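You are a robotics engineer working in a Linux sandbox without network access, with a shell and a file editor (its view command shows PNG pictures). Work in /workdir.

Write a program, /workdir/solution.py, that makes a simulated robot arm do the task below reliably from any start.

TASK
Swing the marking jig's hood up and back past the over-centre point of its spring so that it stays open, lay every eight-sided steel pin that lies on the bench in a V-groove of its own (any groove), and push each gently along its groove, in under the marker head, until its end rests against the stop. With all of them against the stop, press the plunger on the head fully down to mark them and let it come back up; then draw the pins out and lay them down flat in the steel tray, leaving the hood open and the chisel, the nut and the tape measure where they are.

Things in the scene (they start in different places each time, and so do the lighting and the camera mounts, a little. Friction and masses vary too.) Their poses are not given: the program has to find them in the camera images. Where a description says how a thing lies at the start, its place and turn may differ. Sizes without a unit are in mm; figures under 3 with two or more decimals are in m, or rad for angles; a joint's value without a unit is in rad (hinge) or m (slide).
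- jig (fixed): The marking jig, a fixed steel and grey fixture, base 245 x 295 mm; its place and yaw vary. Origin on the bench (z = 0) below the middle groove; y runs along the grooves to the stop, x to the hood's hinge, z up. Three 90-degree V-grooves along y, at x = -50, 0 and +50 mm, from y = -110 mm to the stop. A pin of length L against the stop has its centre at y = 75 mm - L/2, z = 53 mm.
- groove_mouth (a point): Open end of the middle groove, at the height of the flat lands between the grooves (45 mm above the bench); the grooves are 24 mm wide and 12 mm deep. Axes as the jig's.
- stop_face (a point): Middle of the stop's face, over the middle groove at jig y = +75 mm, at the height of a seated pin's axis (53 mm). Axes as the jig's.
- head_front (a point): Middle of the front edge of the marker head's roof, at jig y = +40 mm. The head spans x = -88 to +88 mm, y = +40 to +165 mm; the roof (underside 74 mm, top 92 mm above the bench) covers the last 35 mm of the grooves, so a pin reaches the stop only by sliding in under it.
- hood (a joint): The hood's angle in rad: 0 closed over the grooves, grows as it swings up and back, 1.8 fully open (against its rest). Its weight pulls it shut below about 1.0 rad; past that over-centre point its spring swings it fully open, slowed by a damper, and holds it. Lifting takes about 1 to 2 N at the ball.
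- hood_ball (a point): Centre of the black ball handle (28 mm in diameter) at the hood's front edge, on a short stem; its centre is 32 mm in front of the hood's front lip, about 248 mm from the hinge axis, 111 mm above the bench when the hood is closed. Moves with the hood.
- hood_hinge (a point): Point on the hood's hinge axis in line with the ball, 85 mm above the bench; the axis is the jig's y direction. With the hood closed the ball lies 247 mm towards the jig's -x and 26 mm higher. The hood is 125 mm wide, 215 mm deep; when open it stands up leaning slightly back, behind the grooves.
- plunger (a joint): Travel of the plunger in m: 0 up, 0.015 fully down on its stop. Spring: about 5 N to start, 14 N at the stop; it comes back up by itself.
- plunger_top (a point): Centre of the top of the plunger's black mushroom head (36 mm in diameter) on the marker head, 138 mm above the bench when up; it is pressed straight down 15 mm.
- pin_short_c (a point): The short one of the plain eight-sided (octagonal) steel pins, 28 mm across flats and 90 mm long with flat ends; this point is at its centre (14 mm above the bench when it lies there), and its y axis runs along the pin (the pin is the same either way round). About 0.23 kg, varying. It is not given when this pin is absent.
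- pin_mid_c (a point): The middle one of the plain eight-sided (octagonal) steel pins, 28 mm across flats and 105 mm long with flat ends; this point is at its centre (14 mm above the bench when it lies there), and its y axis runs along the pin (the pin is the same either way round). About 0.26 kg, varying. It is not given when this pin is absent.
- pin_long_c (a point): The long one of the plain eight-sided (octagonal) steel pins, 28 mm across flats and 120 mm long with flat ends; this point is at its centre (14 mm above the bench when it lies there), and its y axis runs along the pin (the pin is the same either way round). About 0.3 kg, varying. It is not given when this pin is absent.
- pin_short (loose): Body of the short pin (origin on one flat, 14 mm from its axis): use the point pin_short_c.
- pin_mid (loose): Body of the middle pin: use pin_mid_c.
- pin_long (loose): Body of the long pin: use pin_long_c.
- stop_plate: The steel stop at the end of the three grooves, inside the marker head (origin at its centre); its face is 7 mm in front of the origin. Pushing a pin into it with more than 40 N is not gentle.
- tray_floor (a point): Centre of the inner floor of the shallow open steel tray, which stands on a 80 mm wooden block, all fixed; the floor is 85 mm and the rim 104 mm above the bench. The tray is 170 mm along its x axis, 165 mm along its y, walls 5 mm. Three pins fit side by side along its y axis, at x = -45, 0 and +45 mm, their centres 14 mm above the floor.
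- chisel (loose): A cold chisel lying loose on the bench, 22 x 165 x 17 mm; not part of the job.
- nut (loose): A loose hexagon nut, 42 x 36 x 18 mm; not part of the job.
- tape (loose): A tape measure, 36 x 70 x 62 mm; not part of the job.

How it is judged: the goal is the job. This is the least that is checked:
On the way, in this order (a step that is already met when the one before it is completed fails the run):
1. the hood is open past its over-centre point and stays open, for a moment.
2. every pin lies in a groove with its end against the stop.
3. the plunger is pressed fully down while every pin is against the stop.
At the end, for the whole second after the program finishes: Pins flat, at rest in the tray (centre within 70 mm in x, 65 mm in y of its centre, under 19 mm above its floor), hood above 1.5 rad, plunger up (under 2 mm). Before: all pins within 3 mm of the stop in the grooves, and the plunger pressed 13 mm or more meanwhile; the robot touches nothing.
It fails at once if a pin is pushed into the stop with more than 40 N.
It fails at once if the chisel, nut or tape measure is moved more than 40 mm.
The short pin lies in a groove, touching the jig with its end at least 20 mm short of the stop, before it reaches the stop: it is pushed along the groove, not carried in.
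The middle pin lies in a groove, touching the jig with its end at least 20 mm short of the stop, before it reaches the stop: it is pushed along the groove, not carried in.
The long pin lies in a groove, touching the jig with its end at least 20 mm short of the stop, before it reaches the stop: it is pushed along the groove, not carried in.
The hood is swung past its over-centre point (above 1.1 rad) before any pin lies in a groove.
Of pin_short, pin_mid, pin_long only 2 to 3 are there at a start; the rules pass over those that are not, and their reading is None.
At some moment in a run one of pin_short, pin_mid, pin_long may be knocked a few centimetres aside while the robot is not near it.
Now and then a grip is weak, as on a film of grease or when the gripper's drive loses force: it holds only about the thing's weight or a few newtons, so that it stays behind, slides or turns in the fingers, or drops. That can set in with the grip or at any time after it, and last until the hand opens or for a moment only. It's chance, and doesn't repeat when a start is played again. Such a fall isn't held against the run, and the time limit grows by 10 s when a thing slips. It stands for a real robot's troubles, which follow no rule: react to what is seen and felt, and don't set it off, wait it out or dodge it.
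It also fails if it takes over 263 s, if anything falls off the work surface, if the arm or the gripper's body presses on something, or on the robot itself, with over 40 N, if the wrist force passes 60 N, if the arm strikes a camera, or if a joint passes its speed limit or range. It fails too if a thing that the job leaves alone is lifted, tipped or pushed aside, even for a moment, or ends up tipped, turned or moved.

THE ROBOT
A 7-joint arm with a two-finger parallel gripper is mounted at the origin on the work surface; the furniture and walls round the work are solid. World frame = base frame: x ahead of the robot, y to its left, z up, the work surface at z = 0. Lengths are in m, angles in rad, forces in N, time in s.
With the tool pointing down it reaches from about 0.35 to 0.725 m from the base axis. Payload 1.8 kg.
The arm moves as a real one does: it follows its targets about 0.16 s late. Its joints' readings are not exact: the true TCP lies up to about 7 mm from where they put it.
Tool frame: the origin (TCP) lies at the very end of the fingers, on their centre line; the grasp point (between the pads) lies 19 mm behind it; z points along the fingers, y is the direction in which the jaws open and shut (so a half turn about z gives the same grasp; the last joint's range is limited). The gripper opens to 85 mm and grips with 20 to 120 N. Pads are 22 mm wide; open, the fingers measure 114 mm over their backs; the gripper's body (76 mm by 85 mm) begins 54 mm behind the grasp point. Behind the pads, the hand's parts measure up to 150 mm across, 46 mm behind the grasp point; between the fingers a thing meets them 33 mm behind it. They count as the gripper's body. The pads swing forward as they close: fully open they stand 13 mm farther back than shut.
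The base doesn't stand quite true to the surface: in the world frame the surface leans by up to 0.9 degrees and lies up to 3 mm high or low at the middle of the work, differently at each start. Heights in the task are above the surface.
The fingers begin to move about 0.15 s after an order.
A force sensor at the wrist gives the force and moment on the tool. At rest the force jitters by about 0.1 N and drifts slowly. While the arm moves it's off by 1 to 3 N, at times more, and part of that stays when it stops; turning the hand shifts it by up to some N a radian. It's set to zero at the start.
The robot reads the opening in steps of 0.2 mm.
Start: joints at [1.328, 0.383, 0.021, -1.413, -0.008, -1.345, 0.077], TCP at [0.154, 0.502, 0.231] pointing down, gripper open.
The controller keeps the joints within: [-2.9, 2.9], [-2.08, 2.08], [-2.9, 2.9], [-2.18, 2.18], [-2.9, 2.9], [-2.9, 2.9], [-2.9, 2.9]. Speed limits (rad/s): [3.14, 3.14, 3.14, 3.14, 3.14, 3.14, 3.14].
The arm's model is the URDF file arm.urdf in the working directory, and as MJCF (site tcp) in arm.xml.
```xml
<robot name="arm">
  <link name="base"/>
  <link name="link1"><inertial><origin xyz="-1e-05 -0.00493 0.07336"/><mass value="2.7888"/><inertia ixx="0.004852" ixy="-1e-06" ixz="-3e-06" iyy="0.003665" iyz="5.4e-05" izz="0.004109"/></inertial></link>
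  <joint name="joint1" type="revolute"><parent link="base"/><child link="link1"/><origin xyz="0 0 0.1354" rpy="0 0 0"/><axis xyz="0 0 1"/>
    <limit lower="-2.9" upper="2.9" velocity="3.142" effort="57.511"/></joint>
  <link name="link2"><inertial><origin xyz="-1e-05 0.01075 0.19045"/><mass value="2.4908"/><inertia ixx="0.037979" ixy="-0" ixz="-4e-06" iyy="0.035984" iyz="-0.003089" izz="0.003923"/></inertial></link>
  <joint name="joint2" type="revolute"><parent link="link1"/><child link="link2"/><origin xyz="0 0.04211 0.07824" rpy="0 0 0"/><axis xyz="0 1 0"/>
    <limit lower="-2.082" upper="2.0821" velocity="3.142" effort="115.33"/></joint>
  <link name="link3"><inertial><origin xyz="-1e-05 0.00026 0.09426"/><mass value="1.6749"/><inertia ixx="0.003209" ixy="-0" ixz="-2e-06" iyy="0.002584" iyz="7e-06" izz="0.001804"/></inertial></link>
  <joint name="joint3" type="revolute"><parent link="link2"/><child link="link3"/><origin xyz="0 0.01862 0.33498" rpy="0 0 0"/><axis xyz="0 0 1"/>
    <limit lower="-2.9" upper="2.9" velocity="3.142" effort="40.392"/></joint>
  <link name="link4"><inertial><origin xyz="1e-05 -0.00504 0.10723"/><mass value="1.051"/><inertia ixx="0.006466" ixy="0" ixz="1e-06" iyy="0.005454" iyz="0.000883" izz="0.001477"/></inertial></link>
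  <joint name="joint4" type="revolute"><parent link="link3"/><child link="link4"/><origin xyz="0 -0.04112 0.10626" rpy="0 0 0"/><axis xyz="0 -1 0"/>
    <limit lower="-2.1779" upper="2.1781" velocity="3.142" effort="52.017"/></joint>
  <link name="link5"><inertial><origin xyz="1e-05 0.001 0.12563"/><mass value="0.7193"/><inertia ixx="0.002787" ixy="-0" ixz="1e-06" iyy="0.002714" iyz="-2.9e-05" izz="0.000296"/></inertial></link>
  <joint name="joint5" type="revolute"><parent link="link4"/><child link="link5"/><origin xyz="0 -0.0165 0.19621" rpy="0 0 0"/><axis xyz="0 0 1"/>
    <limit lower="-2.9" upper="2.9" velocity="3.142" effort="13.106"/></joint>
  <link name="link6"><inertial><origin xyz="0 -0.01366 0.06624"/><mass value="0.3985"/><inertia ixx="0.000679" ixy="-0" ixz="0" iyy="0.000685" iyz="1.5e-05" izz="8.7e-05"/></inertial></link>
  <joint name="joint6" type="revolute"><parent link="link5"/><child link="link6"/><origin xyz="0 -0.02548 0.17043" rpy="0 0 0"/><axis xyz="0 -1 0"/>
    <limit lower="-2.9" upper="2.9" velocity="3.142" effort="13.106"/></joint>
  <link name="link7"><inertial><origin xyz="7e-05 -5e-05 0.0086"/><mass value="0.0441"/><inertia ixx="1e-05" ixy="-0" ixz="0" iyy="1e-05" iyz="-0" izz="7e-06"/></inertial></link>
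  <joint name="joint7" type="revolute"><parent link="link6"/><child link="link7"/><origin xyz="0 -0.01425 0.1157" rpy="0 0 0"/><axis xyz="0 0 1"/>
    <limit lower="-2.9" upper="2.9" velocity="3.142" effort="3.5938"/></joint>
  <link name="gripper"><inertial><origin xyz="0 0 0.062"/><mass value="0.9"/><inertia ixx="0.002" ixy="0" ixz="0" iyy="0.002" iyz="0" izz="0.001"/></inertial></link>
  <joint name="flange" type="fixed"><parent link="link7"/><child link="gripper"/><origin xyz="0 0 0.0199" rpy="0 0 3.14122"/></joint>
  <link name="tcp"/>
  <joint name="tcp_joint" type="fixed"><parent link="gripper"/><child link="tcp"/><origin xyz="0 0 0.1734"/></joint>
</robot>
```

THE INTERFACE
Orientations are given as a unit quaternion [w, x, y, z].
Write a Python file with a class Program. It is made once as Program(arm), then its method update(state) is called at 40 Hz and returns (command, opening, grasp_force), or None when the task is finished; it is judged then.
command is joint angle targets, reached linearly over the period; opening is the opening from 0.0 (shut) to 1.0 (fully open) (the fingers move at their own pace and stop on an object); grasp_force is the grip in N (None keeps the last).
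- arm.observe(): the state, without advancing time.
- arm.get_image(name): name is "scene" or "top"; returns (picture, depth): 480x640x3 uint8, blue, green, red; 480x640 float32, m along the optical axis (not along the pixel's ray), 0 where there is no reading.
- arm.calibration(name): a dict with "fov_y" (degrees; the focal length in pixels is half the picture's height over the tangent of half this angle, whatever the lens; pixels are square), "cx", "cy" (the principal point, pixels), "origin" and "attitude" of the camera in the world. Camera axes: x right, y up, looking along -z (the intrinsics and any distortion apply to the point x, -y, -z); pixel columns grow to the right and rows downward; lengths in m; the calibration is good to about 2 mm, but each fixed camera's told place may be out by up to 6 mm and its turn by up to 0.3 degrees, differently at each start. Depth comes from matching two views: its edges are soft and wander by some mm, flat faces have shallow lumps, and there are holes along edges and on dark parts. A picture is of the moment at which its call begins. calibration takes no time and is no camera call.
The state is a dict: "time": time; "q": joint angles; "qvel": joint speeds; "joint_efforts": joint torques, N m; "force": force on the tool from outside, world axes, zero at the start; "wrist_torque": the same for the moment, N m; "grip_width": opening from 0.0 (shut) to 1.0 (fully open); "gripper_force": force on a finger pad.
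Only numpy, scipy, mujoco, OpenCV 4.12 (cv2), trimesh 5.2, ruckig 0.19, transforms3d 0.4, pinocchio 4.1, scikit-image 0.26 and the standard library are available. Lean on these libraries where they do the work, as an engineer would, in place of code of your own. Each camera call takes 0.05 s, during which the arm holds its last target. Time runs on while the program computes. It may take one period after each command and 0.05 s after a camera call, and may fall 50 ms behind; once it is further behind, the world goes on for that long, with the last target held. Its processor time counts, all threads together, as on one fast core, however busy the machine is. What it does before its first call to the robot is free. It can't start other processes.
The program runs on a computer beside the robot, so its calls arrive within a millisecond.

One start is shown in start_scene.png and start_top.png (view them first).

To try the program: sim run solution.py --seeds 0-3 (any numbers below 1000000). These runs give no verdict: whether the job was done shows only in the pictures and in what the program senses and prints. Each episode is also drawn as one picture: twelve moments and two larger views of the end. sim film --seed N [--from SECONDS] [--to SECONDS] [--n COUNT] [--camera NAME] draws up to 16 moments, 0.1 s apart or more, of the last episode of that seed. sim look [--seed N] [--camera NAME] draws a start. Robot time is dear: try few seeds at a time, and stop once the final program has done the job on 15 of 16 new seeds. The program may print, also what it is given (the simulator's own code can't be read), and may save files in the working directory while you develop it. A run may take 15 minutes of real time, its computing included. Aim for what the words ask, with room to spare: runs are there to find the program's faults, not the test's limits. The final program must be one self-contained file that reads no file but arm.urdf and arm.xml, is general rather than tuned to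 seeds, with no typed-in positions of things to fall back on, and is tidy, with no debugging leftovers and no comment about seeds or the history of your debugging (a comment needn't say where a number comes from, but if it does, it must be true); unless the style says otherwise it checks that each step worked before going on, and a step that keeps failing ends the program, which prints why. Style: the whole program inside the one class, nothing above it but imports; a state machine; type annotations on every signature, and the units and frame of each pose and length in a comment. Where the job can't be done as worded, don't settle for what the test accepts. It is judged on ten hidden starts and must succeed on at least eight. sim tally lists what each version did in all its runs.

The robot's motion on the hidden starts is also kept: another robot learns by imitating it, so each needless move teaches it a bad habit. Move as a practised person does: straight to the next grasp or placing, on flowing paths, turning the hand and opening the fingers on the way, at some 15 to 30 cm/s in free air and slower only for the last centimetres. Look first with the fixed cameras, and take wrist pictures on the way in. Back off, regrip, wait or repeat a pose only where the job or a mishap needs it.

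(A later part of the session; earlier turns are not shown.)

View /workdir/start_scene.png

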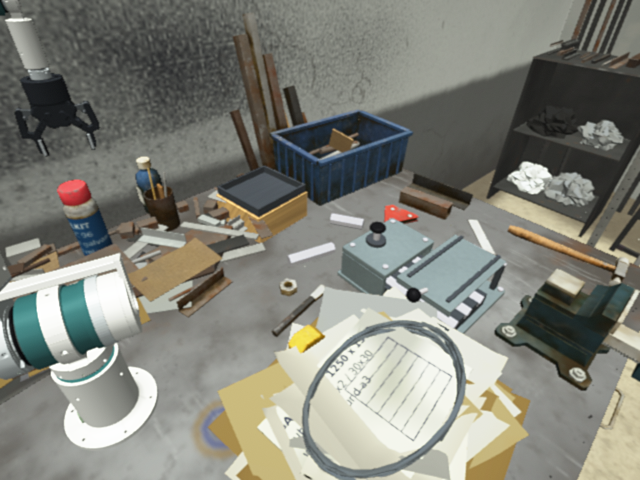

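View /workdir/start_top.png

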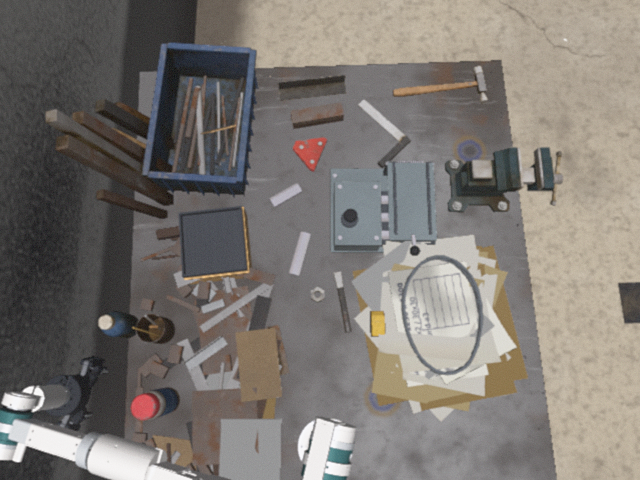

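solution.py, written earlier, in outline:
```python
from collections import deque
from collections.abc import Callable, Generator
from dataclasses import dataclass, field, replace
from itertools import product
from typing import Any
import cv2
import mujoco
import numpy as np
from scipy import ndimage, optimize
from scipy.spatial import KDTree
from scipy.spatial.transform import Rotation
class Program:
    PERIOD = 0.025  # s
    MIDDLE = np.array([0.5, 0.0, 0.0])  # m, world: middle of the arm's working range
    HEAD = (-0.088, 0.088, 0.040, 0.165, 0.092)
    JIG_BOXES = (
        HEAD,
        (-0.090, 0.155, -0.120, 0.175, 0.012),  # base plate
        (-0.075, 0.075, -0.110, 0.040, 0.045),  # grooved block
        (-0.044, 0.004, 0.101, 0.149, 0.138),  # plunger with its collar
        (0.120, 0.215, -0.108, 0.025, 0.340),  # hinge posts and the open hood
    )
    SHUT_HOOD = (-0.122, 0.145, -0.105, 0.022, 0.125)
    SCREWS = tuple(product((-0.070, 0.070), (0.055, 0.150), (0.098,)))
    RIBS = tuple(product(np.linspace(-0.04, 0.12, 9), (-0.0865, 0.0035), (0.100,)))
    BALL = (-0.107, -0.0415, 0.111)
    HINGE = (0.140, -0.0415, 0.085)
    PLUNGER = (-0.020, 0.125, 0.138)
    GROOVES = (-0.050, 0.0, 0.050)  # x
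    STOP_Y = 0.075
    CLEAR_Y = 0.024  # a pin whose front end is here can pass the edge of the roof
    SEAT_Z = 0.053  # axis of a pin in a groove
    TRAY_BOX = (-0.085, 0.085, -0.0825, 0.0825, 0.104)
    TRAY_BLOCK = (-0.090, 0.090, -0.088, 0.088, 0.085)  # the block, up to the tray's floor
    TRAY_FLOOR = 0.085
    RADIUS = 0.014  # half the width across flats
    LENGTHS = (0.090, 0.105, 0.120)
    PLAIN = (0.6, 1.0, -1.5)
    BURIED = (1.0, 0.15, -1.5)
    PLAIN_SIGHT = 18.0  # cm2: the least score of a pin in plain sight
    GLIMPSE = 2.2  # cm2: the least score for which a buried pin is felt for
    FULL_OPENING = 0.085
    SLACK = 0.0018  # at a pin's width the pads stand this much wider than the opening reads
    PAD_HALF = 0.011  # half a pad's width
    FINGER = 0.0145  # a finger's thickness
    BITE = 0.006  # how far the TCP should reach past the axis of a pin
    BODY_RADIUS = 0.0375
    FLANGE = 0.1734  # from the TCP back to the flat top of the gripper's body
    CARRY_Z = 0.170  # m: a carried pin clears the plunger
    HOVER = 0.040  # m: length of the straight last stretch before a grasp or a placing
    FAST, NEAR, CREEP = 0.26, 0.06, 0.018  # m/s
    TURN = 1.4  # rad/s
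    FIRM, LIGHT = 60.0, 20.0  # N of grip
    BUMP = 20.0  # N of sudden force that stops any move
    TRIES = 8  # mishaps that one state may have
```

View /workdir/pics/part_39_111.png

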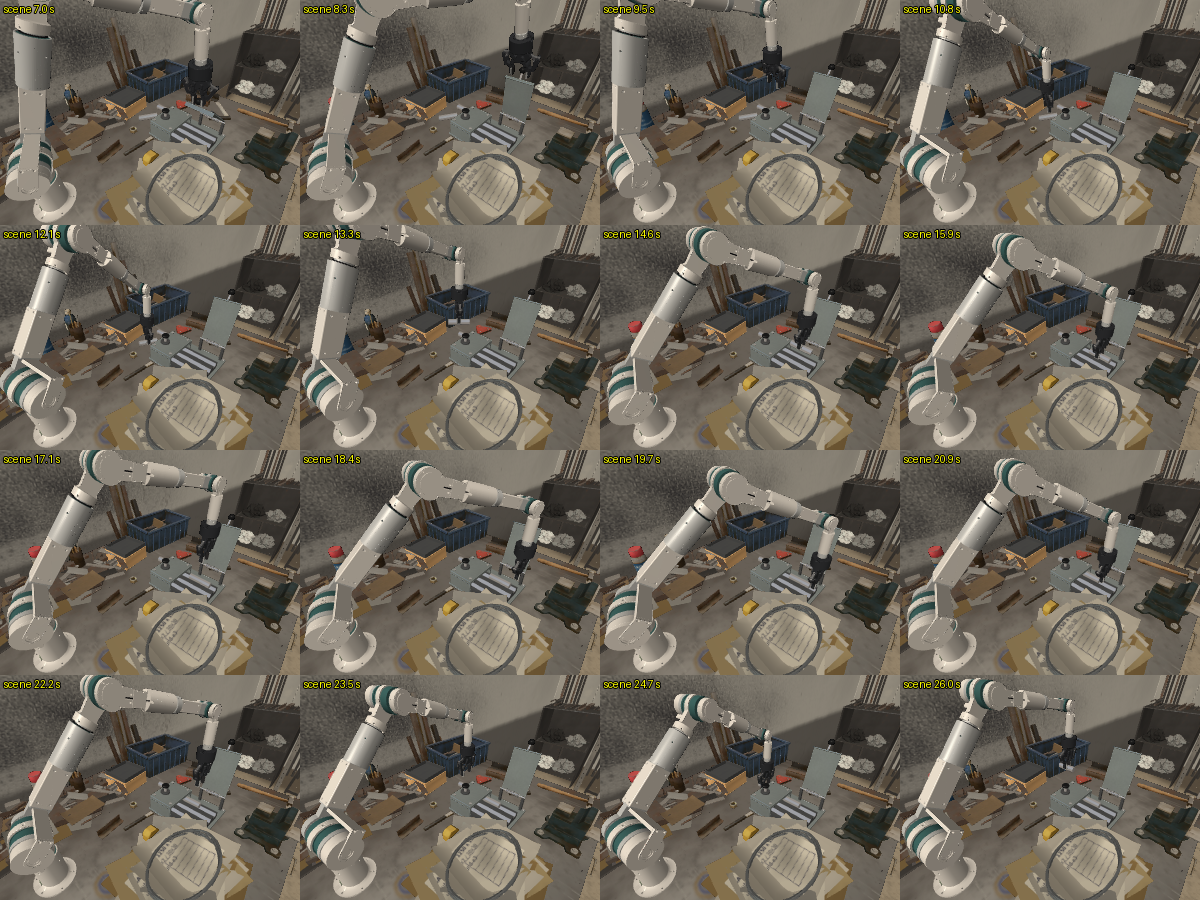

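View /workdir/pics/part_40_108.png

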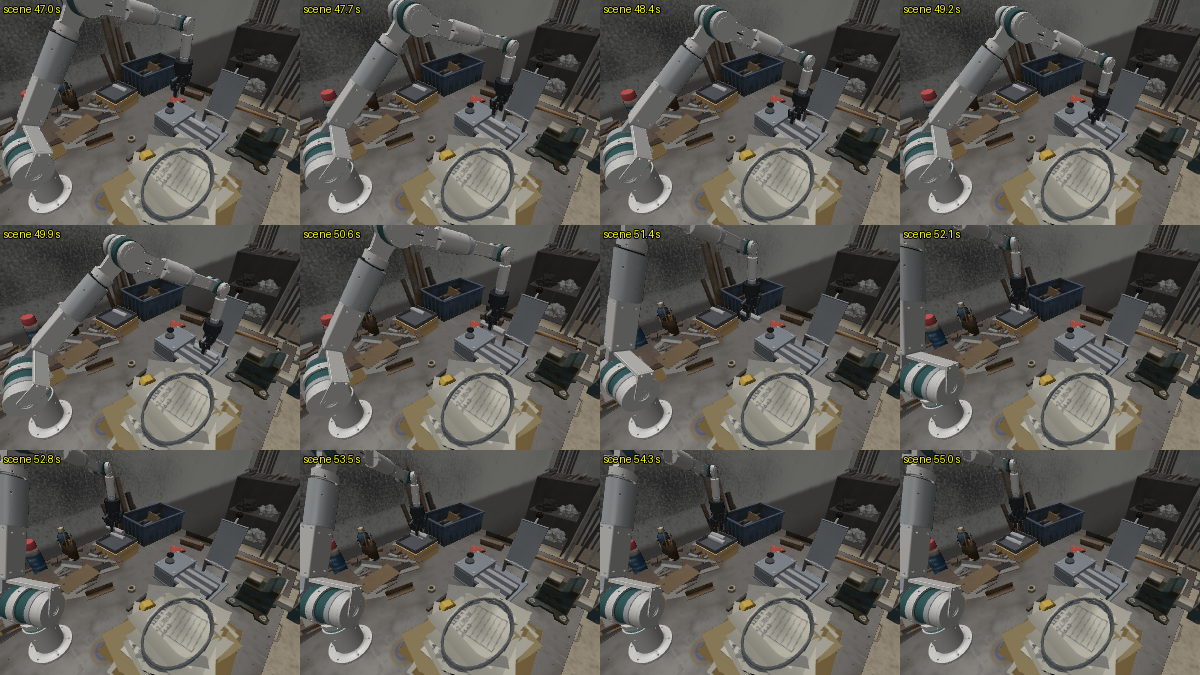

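```bash
cd /workdir && cat > zoom.py <<'EOF'
import sys,subprocess,cv2,numpy as np
s,cam=sys.argv[1:3]; x0,y0,x1,y1=map(int,sys.argv[3].split(',')); T=sys.argv[5:]; c=[]
for a,b in zip(T[::2],T[1::2]):
    f=subprocess.run(['sim','film','--seed',s,'--n','2','--camera',cam,'--from',a,'--to',b],capture_output=True,text=True).stdout.split()[-1]
    m=cv2.imread(f)
    for k,t in((0,a),(600,b)):
        i=cv2.resize(cv2.convertScaleAbs(m[y0:y1,k+x0:k+x1],alpha=1.6),None,fx=400/(x1-x0),fy=400/(x1-x0),interpolation=cv2.INTER_CUBIC); cv2.putText(i,t,(5,22),0,.7,(0,255,255),2); c.append(i)
cv2.imwrite(sys.argv[4],np.vstack([np.hstack(c[i:i+4]) for i in range(0,len(c),4)]))
EOF
python zoom.py 111 scene 330,110,490,310 m0.png 14.4 15 15.5 15.9 16.3 16.7 17.1 17.5 17.9 18.4 19 19.7; python zoom.py 108 scene 170,100,300,220 m1.png 51.8 52.2 52.6 52.9 53.2 53.4 53.6 54
```

View /workdir/m0.png

View /workdir/m1.png

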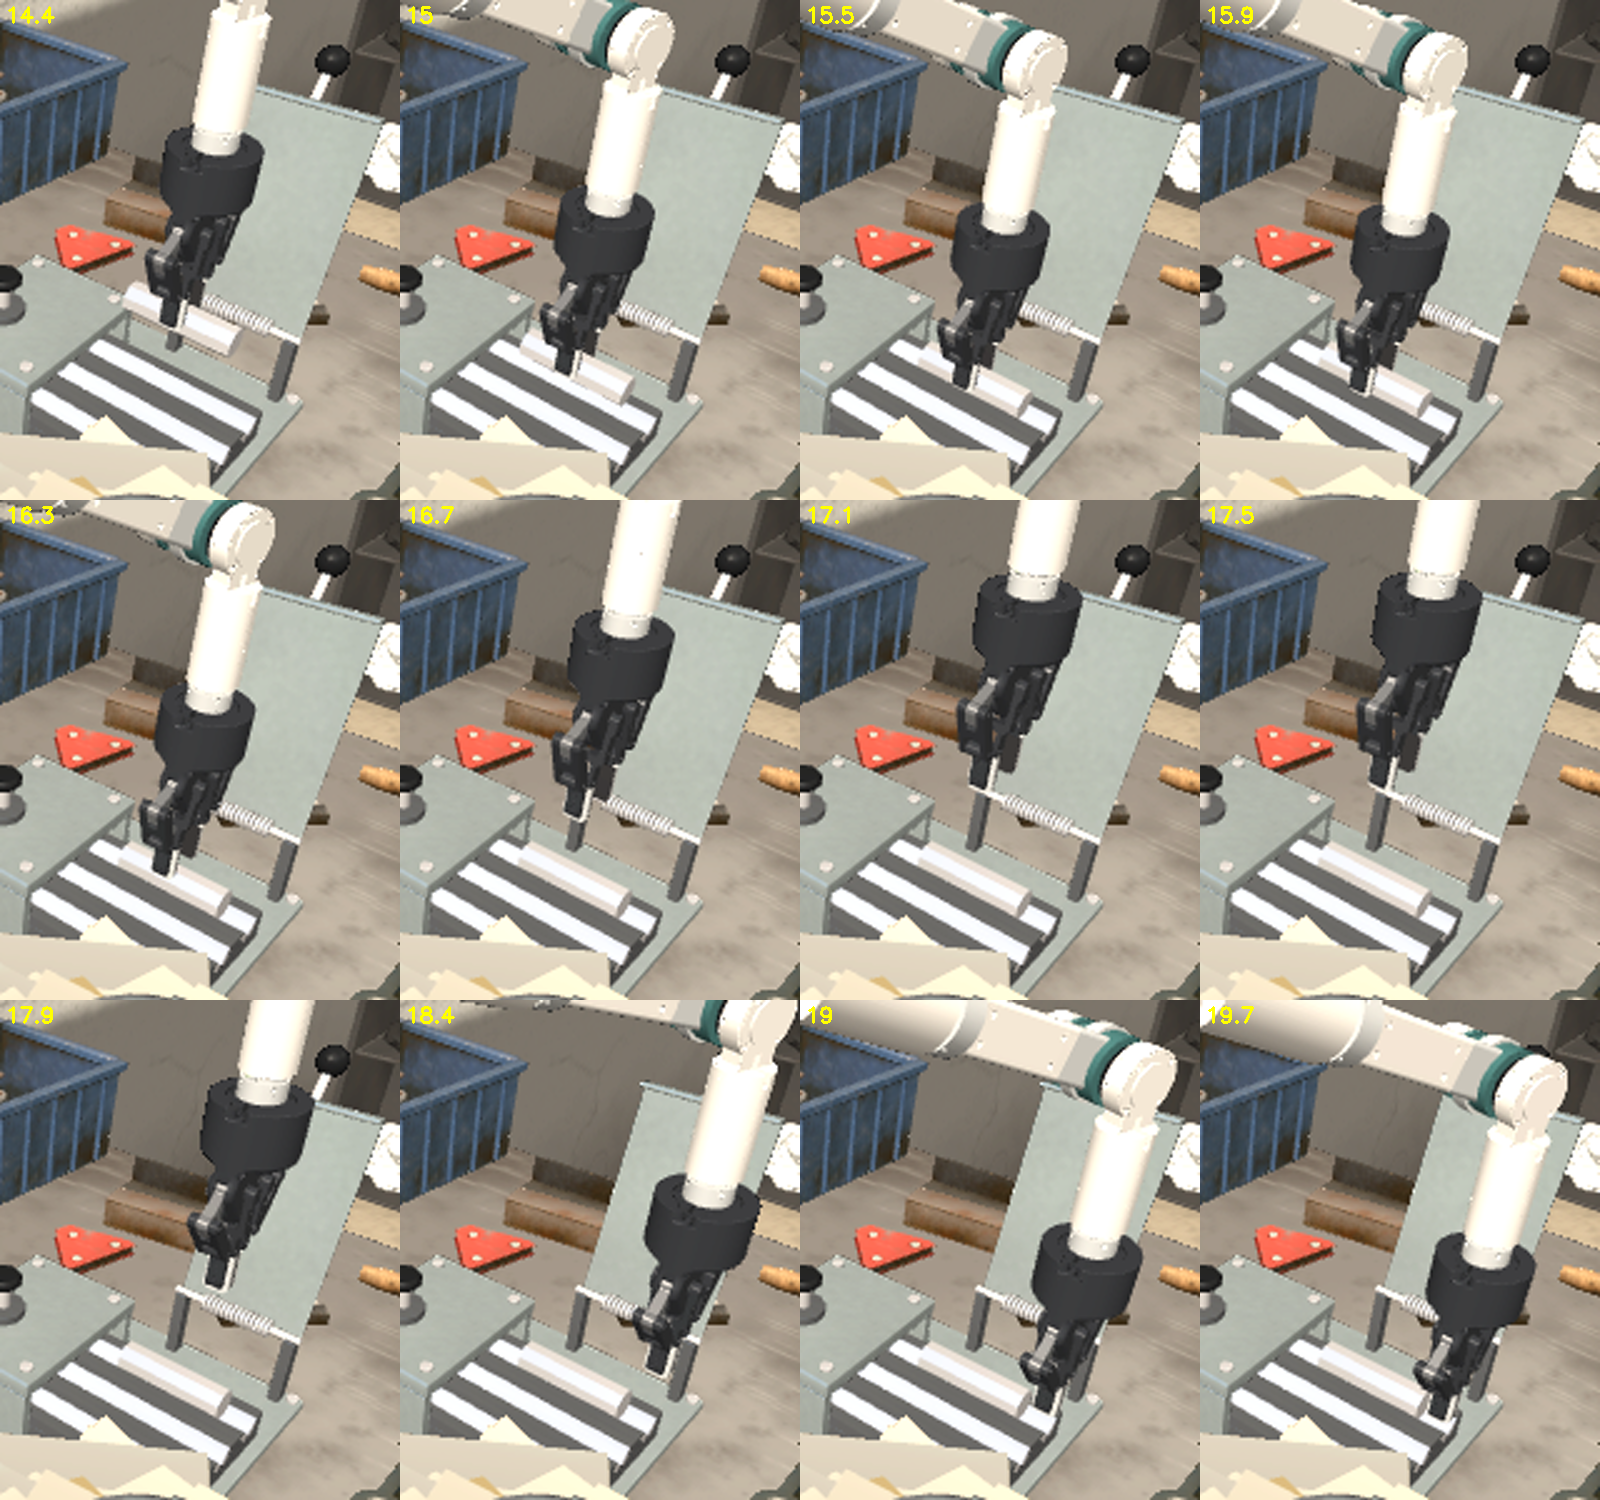

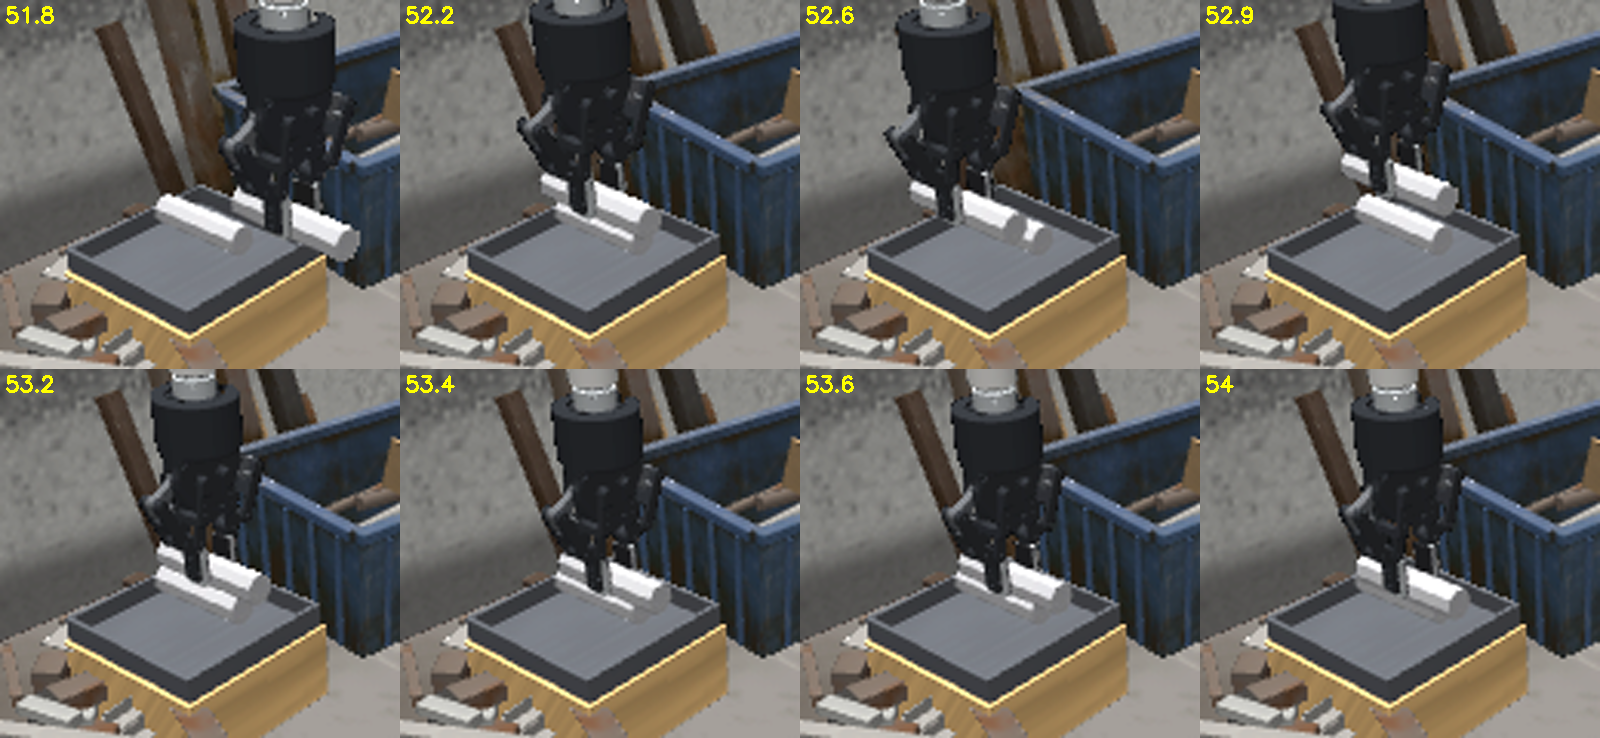

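```bash
cd /workdir && python zoom.py 108 top 150,160,280,280 m1.png 47 48 49 50 50.5 51 51.3 51.6
```

View /workdir/m1.png

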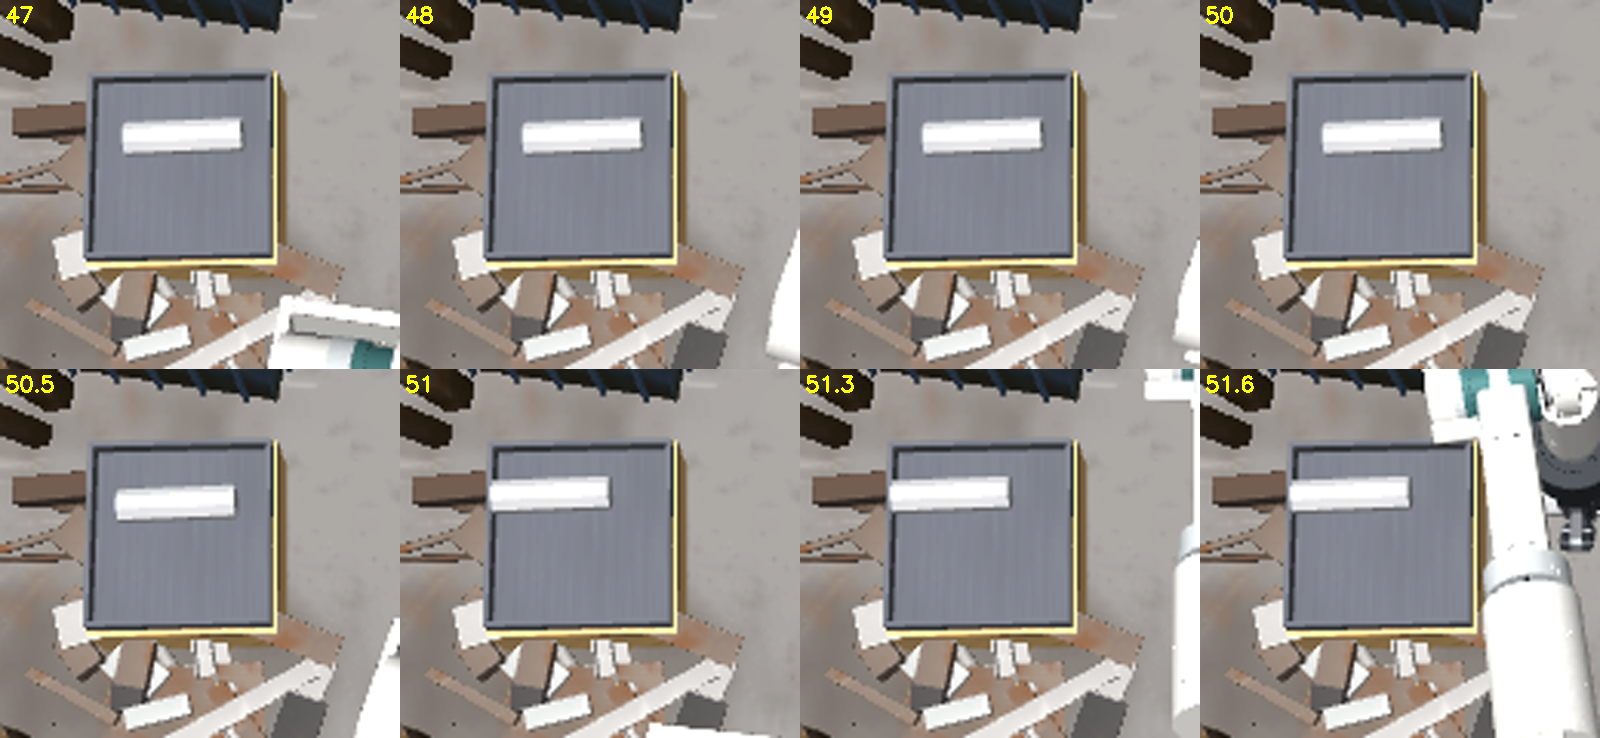

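```bash
cd /workdir && cp solution.py sol_v9.py && cat > kin.py <<'EOF'
import sys,pickle,numpy as np
from solution import Program as B
np.set_printoptions(precision=2,suppress=True,linewidth=170)
class Arm:
    def __init__(s,d): s.d=d; s.k=0
    def get_image(s,c): s.k+=1; return s.d[c][s.k%4]
    def calibration(s,c): return s.d[c+'_cal']
    def observe(s): return s.d['st']
class P(B):
    def _look(s,*a,**k): return [None]*len(a)
    def _follow_up(s,*a,**k): return []
    def _sight_hand(s,v): v is None or super()._sight_hand(v)
    def _hood_angle(s,v): return 1.8
    def _see_held_pin(s,v): return 0.
    def _find_new_pins(s,v,b): v[0] is None or super()._find_new_pins(v,b)
    def _close(s,g):
        yield from s._wait(.4); return 0. if s.state=='push' else .028
    def _reach(s,t): yield from s._glide(t,.06); yield from s._wait(.4)
    def _feel(s,path,*a,**k):
        if s.state=='push': e=path[0][0].copy(); e[:2]+=.003*np.array([-np.sin(s.jig[2]),np.cos(s.jig[2])])
        elif s.state=='press': e=s._backed(path[0][0],-.005)
        else: e=s._backed(path[0][0],-.003)
        yield from s._glide(e,.06); yield from s._wait(.4); return True
    def _check(s): yield; return 'done'
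for n in range(int(sys.argv[1]),int(sys.argv[2])):
    d=pickle.load(open(f'data/s{n}.pkl','rb')); p=P(Arm(d)); st=dict(d['st']); Q=[];S=[];E=[]
    while True:
        st['grip_width']=.31
        r=p.update(st)
        if r is None or sum(p.mishaps.values()): break
        st['q']=r[0]; st['time']+=.025; Q.append(r[0]); S.append((p.state,p.goal.copy())); E.append(np.linalg.norm(p._forward(r[0])[0]-(p.window@np.array(p.trail))[:3]))
    Q=np.array(Q); v=abs(np.diff(Q,axis=0))/.025; i=v.max(1).argmax(); j=v[:,:6].max(1).argmax()
    print(n,v.max(0),S[i][0],'|',S[j][0],S[j][1][:3],'q4max %.2f'%Q[:,3].max(),'q7 %.2f'%abs(Q[:,6]).max(),'err %.1f'%(max(E)*1e3))
EOF
export OMP_NUM_THREADS=1; for a in 0 20 40 60; do python kin.py $a $((a+20)) > k$a.log 2>&1 & done; wait; cat k0.log k20.log k40.log k60.log | grep -v Done
```

```text
0 [0.77 0.48 0.   0.73 0.19 0.68 1.26] fetch | open hood [0.33 0.09 0.22] q4max -0.90 q7 2.13 err 0.0
1 [0.75 0.5  0.   0.77 0.25 0.7  1.37] lay | fetch [ 0.57 -0.12  0.17] q4max -0.89 q7 2.04 err 0.0
2 [0.79 0.42 0.   0.58 0.2  0.7  1.82] lay | open hood [0.32 0.08 0.22] q4max -0.99 q7 1.90 err 0.0
3 [0.81 0.44 0.   0.64 0.44 0.56 0.86] lay | open hood [0.32 0.07 0.23] q4max -1.00 q7 2.29 err 0.0
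4 [0.73 0.46 0.   0.66 0.16 0.7  1.52] lay | open hood [0.33 0.1  0.22] q4max -0.82 q7 1.84 err 0.0
5 [0.75 0.44 0.   0.62 0.17 0.62 0.73] open hood | open hood [0.34 0.1  0.22] q4max -0.88 q7 1.91 err 0.0
6 [0.76 0.43 0.   0.61 0.39 0.71 0.92] lay | open hood [0.33 0.09 0.22] q4max -0.85 q7 2.24 err 0.0
7 [0.76 0.45 0.   0.65 0.16 0.74 1.17] lay | open hood [0.34 0.1  0.22] q4max -0.94 q7 2.20 err 0.0
8 [0.76 0.49 0.   0.74 0.23 0.7  1.84] lay | open hood [0.33 0.08 0.22] q4max -0.83 q7 2.05 err 0.0
9 [0.77 0.41 0.   0.59 0.41 0.64 1.15] lay | open hood [0.33 0.08 0.22] q4max -0.89 q7 2.12 err 0.0
10 [0.77 0.41 0.   0.58 0.23 0.58 1.41] fetch | open hood [0.33 0.1  0.22] q4max -0.87 q7 2.13 err 0.0
11 [0.78 0.42 0.   0.58 0.16 0.67 0.83] lay | open hood [0.32 0.07 0.23] q4max -0.98 q7 2.44 err 0.0
12 [0.78 0.42 0.   0.63 0.16 0.7  1.59] lay | open hood [0.33 0.08 0.23] q4max -1.05 q7 1.83 err 0.0
13 [0.73 0.44 0.   0.62 0.18 0.58 1.5 ] lay | open hood [0.34 0.11 0.22] q4max -0.87 q7 2.16 err 0.0
14 [0.76 0.42 0.   0.6  0.26 0.68 1.53] lay | open hood [0.33 0.1  0.23] q4max -0.82 q7 2.15 err 0.0
15 [0.76 0.44 0.   0.73 0.13 0.7  1.08] lay | open hood [0.33 0.1  0.22] q4max -0.74 q7 1.82 err 0.0
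16 [0.76 0.43 0.   0.66 0.22 0.63 0.81] lay | open hood [0.33 0.08 0.23] q4max -0.89 q7 1.95 err 0.0
17 [0.76 0.44 0.   0.65 0.2  0.61 1.66] fetch | open hood [0.33 0.1  0.22] q4max -0.79 q7 1.98 err 0.0
18 [0.78 0.42 0.   0.57 0.35 0.69 1.91] lay | open hood [0.34 0.09 0.23] q4max -0.90 q7 1.85 err 0.0
19 [0.77 0.43 0.   0.67 0.15 0.69 0.7 ] open hood | open hood [0.33 0.1  0.22] q4max -1.01 q7 2.09 err 0.0
20 [0.78 0.44 0.   0.69 0.22 0.61 0.59] open hood | open hood [0.33 0.07 0.23] q4max -0.83 q7 2.07 err 0.0
40.6 s, push: the pin did not arrive at the stop
21 [0.72 0.45 0.   0.68 0.16 0.74 1.7 ] lay | lay [0.42 0.18 0.15] q4max -0.90 q7 2.00 err 0.0
22 [0.78 0.42 0.   0.64 0.2  0.65 1.06] fetch | open hood [0.32 0.08 0.22] q4max -0.89 q7 2.16 err 0.0
23 [0.72 0.48 0.   0.78 0.1  0.71 0.97] fetch | lay [ 0.6  -0.12  0.17] q4max -0.96 q7 2.31 err 0.0
24 [0.79 0.43 0.   0.59 0.43 0.7  1.51] lay | open hood [0.33 0.09 0.22] q4max -0.95 q7 2.03 err 0.0
25 [0.78 0.42 0.   0.59 0.36 0.59 1.82] lay | open hood [0.32 0.07 0.22] q4max -0.92 q7 2.13 err 0.0
26 [0.77 0.41 0.   0.57 0.23 0.59 0.77] fetch | open hood [0.32 0.09 0.23] q4max -0.83 q7 2.28 err 0.0
27 [0.76 0.46 0.   0.77 0.15 0.7  1.09] fetch | lay [ 0.6  -0.17  0.17] q4max -0.88 q7 2.29 err 0.0
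28 [0.74 0.44 0.   0.62 0.16 0.73 0.74] open hood | open hood [0.34 0.11 0.22] q4max -0.91 q7 2.07 err 0.0
29 [0.78 0.42 0.   0.64 0.17 0.72 0.92] fetch | open hood [0.32 0.07 0.23] q4max -0.89 q7 2.23 err 0.0
30 [0.79 0.42 0.   0.58 0.25 0.62 1.52] lay | open hood [0.33 0.07 0.23] q4max -0.99 q7 2.40 err 0.0
31 [0.77 0.45 0.   0.78 0.17 0.68 1.53] lay | lay [ 0.62 -0.18  0.17] q4max -0.81 q7 2.29 err 0.0
32 [0.78 0.44 0.   0.64 0.4  0.71 1.92] lay | open hood [0.33 0.09 0.22] q4max -0.77 q7 1.94 err 0.0
33 [0.76 0.47 0.   0.72 0.19 0.69 1.25] fetch | open hood [0.33 0.09 0.22] q4max -0.90 q7 2.33 err 0.0
34 [0.79 0.46 0.   0.58 0.25 0.61 1.25] fetch | open hood [0.32 0.08 0.23] q4max -0.76 q7 2.19 err 0.0
35 [0.77 0.42 0.   0.73 0.2  0.71 1.77] fetch | open hood [0.33 0.08 0.22] q4max -0.90 q7 2.06 err 0.0
36 [0.78 0.42 0.   0.59 0.22 0.63 1.74] fetch | open hood [0.32 0.08 0.22] q4max -0.96 q7 2.08 err 0.0
37 [0.75 0.42 0.   0.6  0.21 0.61 0.81] lay | open hood [0.34 0.09 0.23] q4max -0.83 q7 1.99 err 0.0
38 [0.76 0.46 0.   0.69 0.22 0.67 0.65] open hood | open hood [0.34 0.09 0.23] q4max -0.85 q7 2.03 err 0.0
39 [0.78 0.52 0.   0.8  0.21 0.7  1.06] fetch | fetch [ 0.56 -0.16  0.17] q4max -0.94 q7 2.28 err 0.0
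40 [0.74 0.46 0.   0.77 0.12 0.7  1.58] lay | lay [ 0.6  -0.17  0.17] q4max -0.89 q7 1.83 err 0.0
41 [0.77 0.42 0.   0.61 0.28 0.63 1.28] fetch | open hood [0.33 0.08 0.23] q4max -0.87 q7 2.16 err 0.0
42 [0.78 0.44 0.   0.67 0.25 0.65 1.47] fetch | open hood [0.33 0.09 0.22] q4max -0.89 q7 2.15 err 0.0
43 [0.76 0.48 0.   0.72 0.24 0.69 1.21] fetch | open hood [0.33 0.09 0.23] q4max -0.93 q7 2.28 err 0.0
44 [0.78 0.46 0.   0.7  0.21 0.7  1.33] lay | open hood [0.33 0.08 0.24] q4max -0.96 q7 2.18 err 0.0
45 [0.76 0.45 0.   0.75 0.18 0.71 1.19] fetch | open hood [0.33 0.09 0.22] q4max -0.86 q7 2.25 err 0.0
46 [0.75 0.43 0.   0.63 0.23 0.61 0.92] fetch | open hood [0.34 0.09 0.23] q4max -0.78 q7 2.09 err 0.0
47 [0.74 0.46 0.   0.71 0.18 0.66 1.69] lay | open hood [0.34 0.1  0.22] q4max -0.91 q7 1.82 err 0.0
48 [0.77 0.47 0.   0.72 0.24 0.69 1.32] stow | open hood [0.33 0.08 0.23] q4max -0.94 q7 2.47 err 0.0
49 [0.78 0.41 0.   0.58 0.21 0.61 0.84] fetch | open hood [0.33 0.09 0.22] q4max -0.94 q7 1.98 err 0.0
50 [0.74 0.48 0.   0.73 0.23 0.66 1.28] lay | open hood [0.33 0.1  0.22] q4max -0.86 q7 2.11 err 0.0
51 [0.79 0.43 0.   0.61 0.17 0.67 0.86] fetch | open hood [0.32 0.07 0.23] q4max -0.90 q7 2.31 err 0.0
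52 [0.73 0.43 0.   0.57 0.14 0.66 1.15] fetch | open hood [0.34 0.1  0.22] q4max -0.99 q7 1.75 err 0.0
53 [0.75 0.43 0.   0.61 0.19 0.61 1.23] fetch | open hood [0.33 0.1  0.22] q4max -0.85 q7 2.23 err 0.0
54 [0.78 0.42 0.   0.61 0.22 0.65 1.4 ] lay | open hood [0.33 0.08 0.22] q4max -0.95 q7 2.02 err 0.0
55 [0.75 0.44 0.   0.65 0.15 0.67 1.26] lay | open hood [0.33 0.09 0.22] q4max -0.86 q7 1.88 err 0.0
56 [0.76 0.43 0.   0.72 0.19 0.67 0.84] fetch | open hood [0.34 0.08 0.23] q4max -0.84 q7 2.24 err 0.0
57 [0.77 0.45 0.   0.67 0.2  0.65 1.23] fetch | open hood [0.33 0.09 0.23] q4max -0.90 q7 2.12 err 0.0
58 [0.76 0.44 0.   0.72 0.14 0.71 1.24] fetch | open hood [0.33 0.09 0.22] q4max -0.82 q7 2.25 err 0.0
59 [0.75 0.43 0.   0.71 0.16 0.71 1.71] fetch | open hood [0.33 0.08 0.23] q4max -0.83 q7 2.06 err 0.0
60 [0.72 0.4  0.   0.59 0.2  0.66 0.77] fetch | open hood [0.35 0.11 0.23] q4max -1.00 q7 2.02 err 0.0
61 [0.78 0.42 0.   0.6  0.21 0.65 1.53] fetch | open hood [0.34 0.09 0.23] q4max -0.98 q7 2.16 err 0.0
62 [0.72 0.42 0.   0.61 0.18 0.64 1.65] lay | open hood [0.35 0.11 0.23] q4max -0.98 q7 1.80 err 0.0
63 [0.74 0.46 0.   0.7  0.21 0.66 1.72] fetch | open hood [0.33 0.09 0.22] q4max -0.92 q7 2.26 err 0.0
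64 [0.72 0.45 0.   0.69 0.14 0.67 1.57] lay | open hood [0.34 0.12 0.22] q4max -0.87 q7 1.87 err 0.0
65 [0.79 0.43 0.   0.62 0.21 0.67 1.47] lay | open hood [0.32 0.08 0.23] q4max -1.03 q7 1.92 err 0.0
66 [0.74 0.51 0.   0.79 0.23 0.67 0.87] lay | fetch [ 0.59 -0.13  0.17] q4max -0.82 q7 2.24 err 0.0
67 [0.78 0.44 0.   0.67 0.22 0.63 1.37] fetch | open hood [0.32 0.08 0.22] q4max -0.90 q7 2.24 err 0.0
68 [0.78 0.42 0.   0.57 0.23 0.7  1.07] fetch | open hood [0.34 0.08 0.23] q4max -0.98 q7 2.30 err 0.0
69 [0.76 0.43 0.   0.63 0.23 0.64 0.87] lay | open hood [0.34 0.1  0.22] q4max -0.97 q7 1.98 err 0.0
70 [0.79 0.41 0.   0.67 0.21 0.69 1.4 ] fetch | open hood [0.33 0.09 0.22] q4max -0.97 q7 2.33 err 0.0
71 [0.79 0.46 0.   0.69 0.26 0.69 1.29] lay | open hood [0.33 0.07 0.24] q4max -1.00 q7 2.05 err 0.0
72 [0.76 0.43 0.   0.61 0.4  0.71 2.01] lay | open hood [0.33 0.09 0.23] q4max -0.94 q7 2.25 err 0.0
73 [0.78 0.44 0.   0.66 0.27 0.64 1.41] fetch | open hood [0.33 0.08 0.23] q4max -0.89 q7 2.31 err 0.0
74 [0.74 0.48 0.   0.76 0.22 0.64 1.5 ] fetch | fetch [ 0.6  -0.15  0.17] q4max -0.80 q7 2.34 err 0.0
75 [0.79 0.43 0.   0.64 0.25 0.65 1.06] fetch | open hood [0.32 0.08 0.22] q4max -0.94 q7 2.04 err 0.0
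76 [0.74 0.5  0.   0.78 0.23 0.69 1.28] fetch | fetch [ 0.59 -0.12  0.17] q4max -0.89 q7 2.07 err 0.0
77 [0.74 0.45 0.   0.7  0.21 0.58 1.73] lay | open hood [0.33 0.1  0.23] q4max -0.67 q7 1.90 err 0.0
78 [0.77 0.41 0.   0.6  0.24 0.62 1.21] lay | open hood [0.33 0.09 0.22] q4max -0.94 q7 2.04 err 0.0
79 [0.76 0.46 0.   0.74 0.15 0.69 1.55] lay | open hood [0.34 0.09 0.23] q4max -0.84 q7 2.27 err 0.0
```

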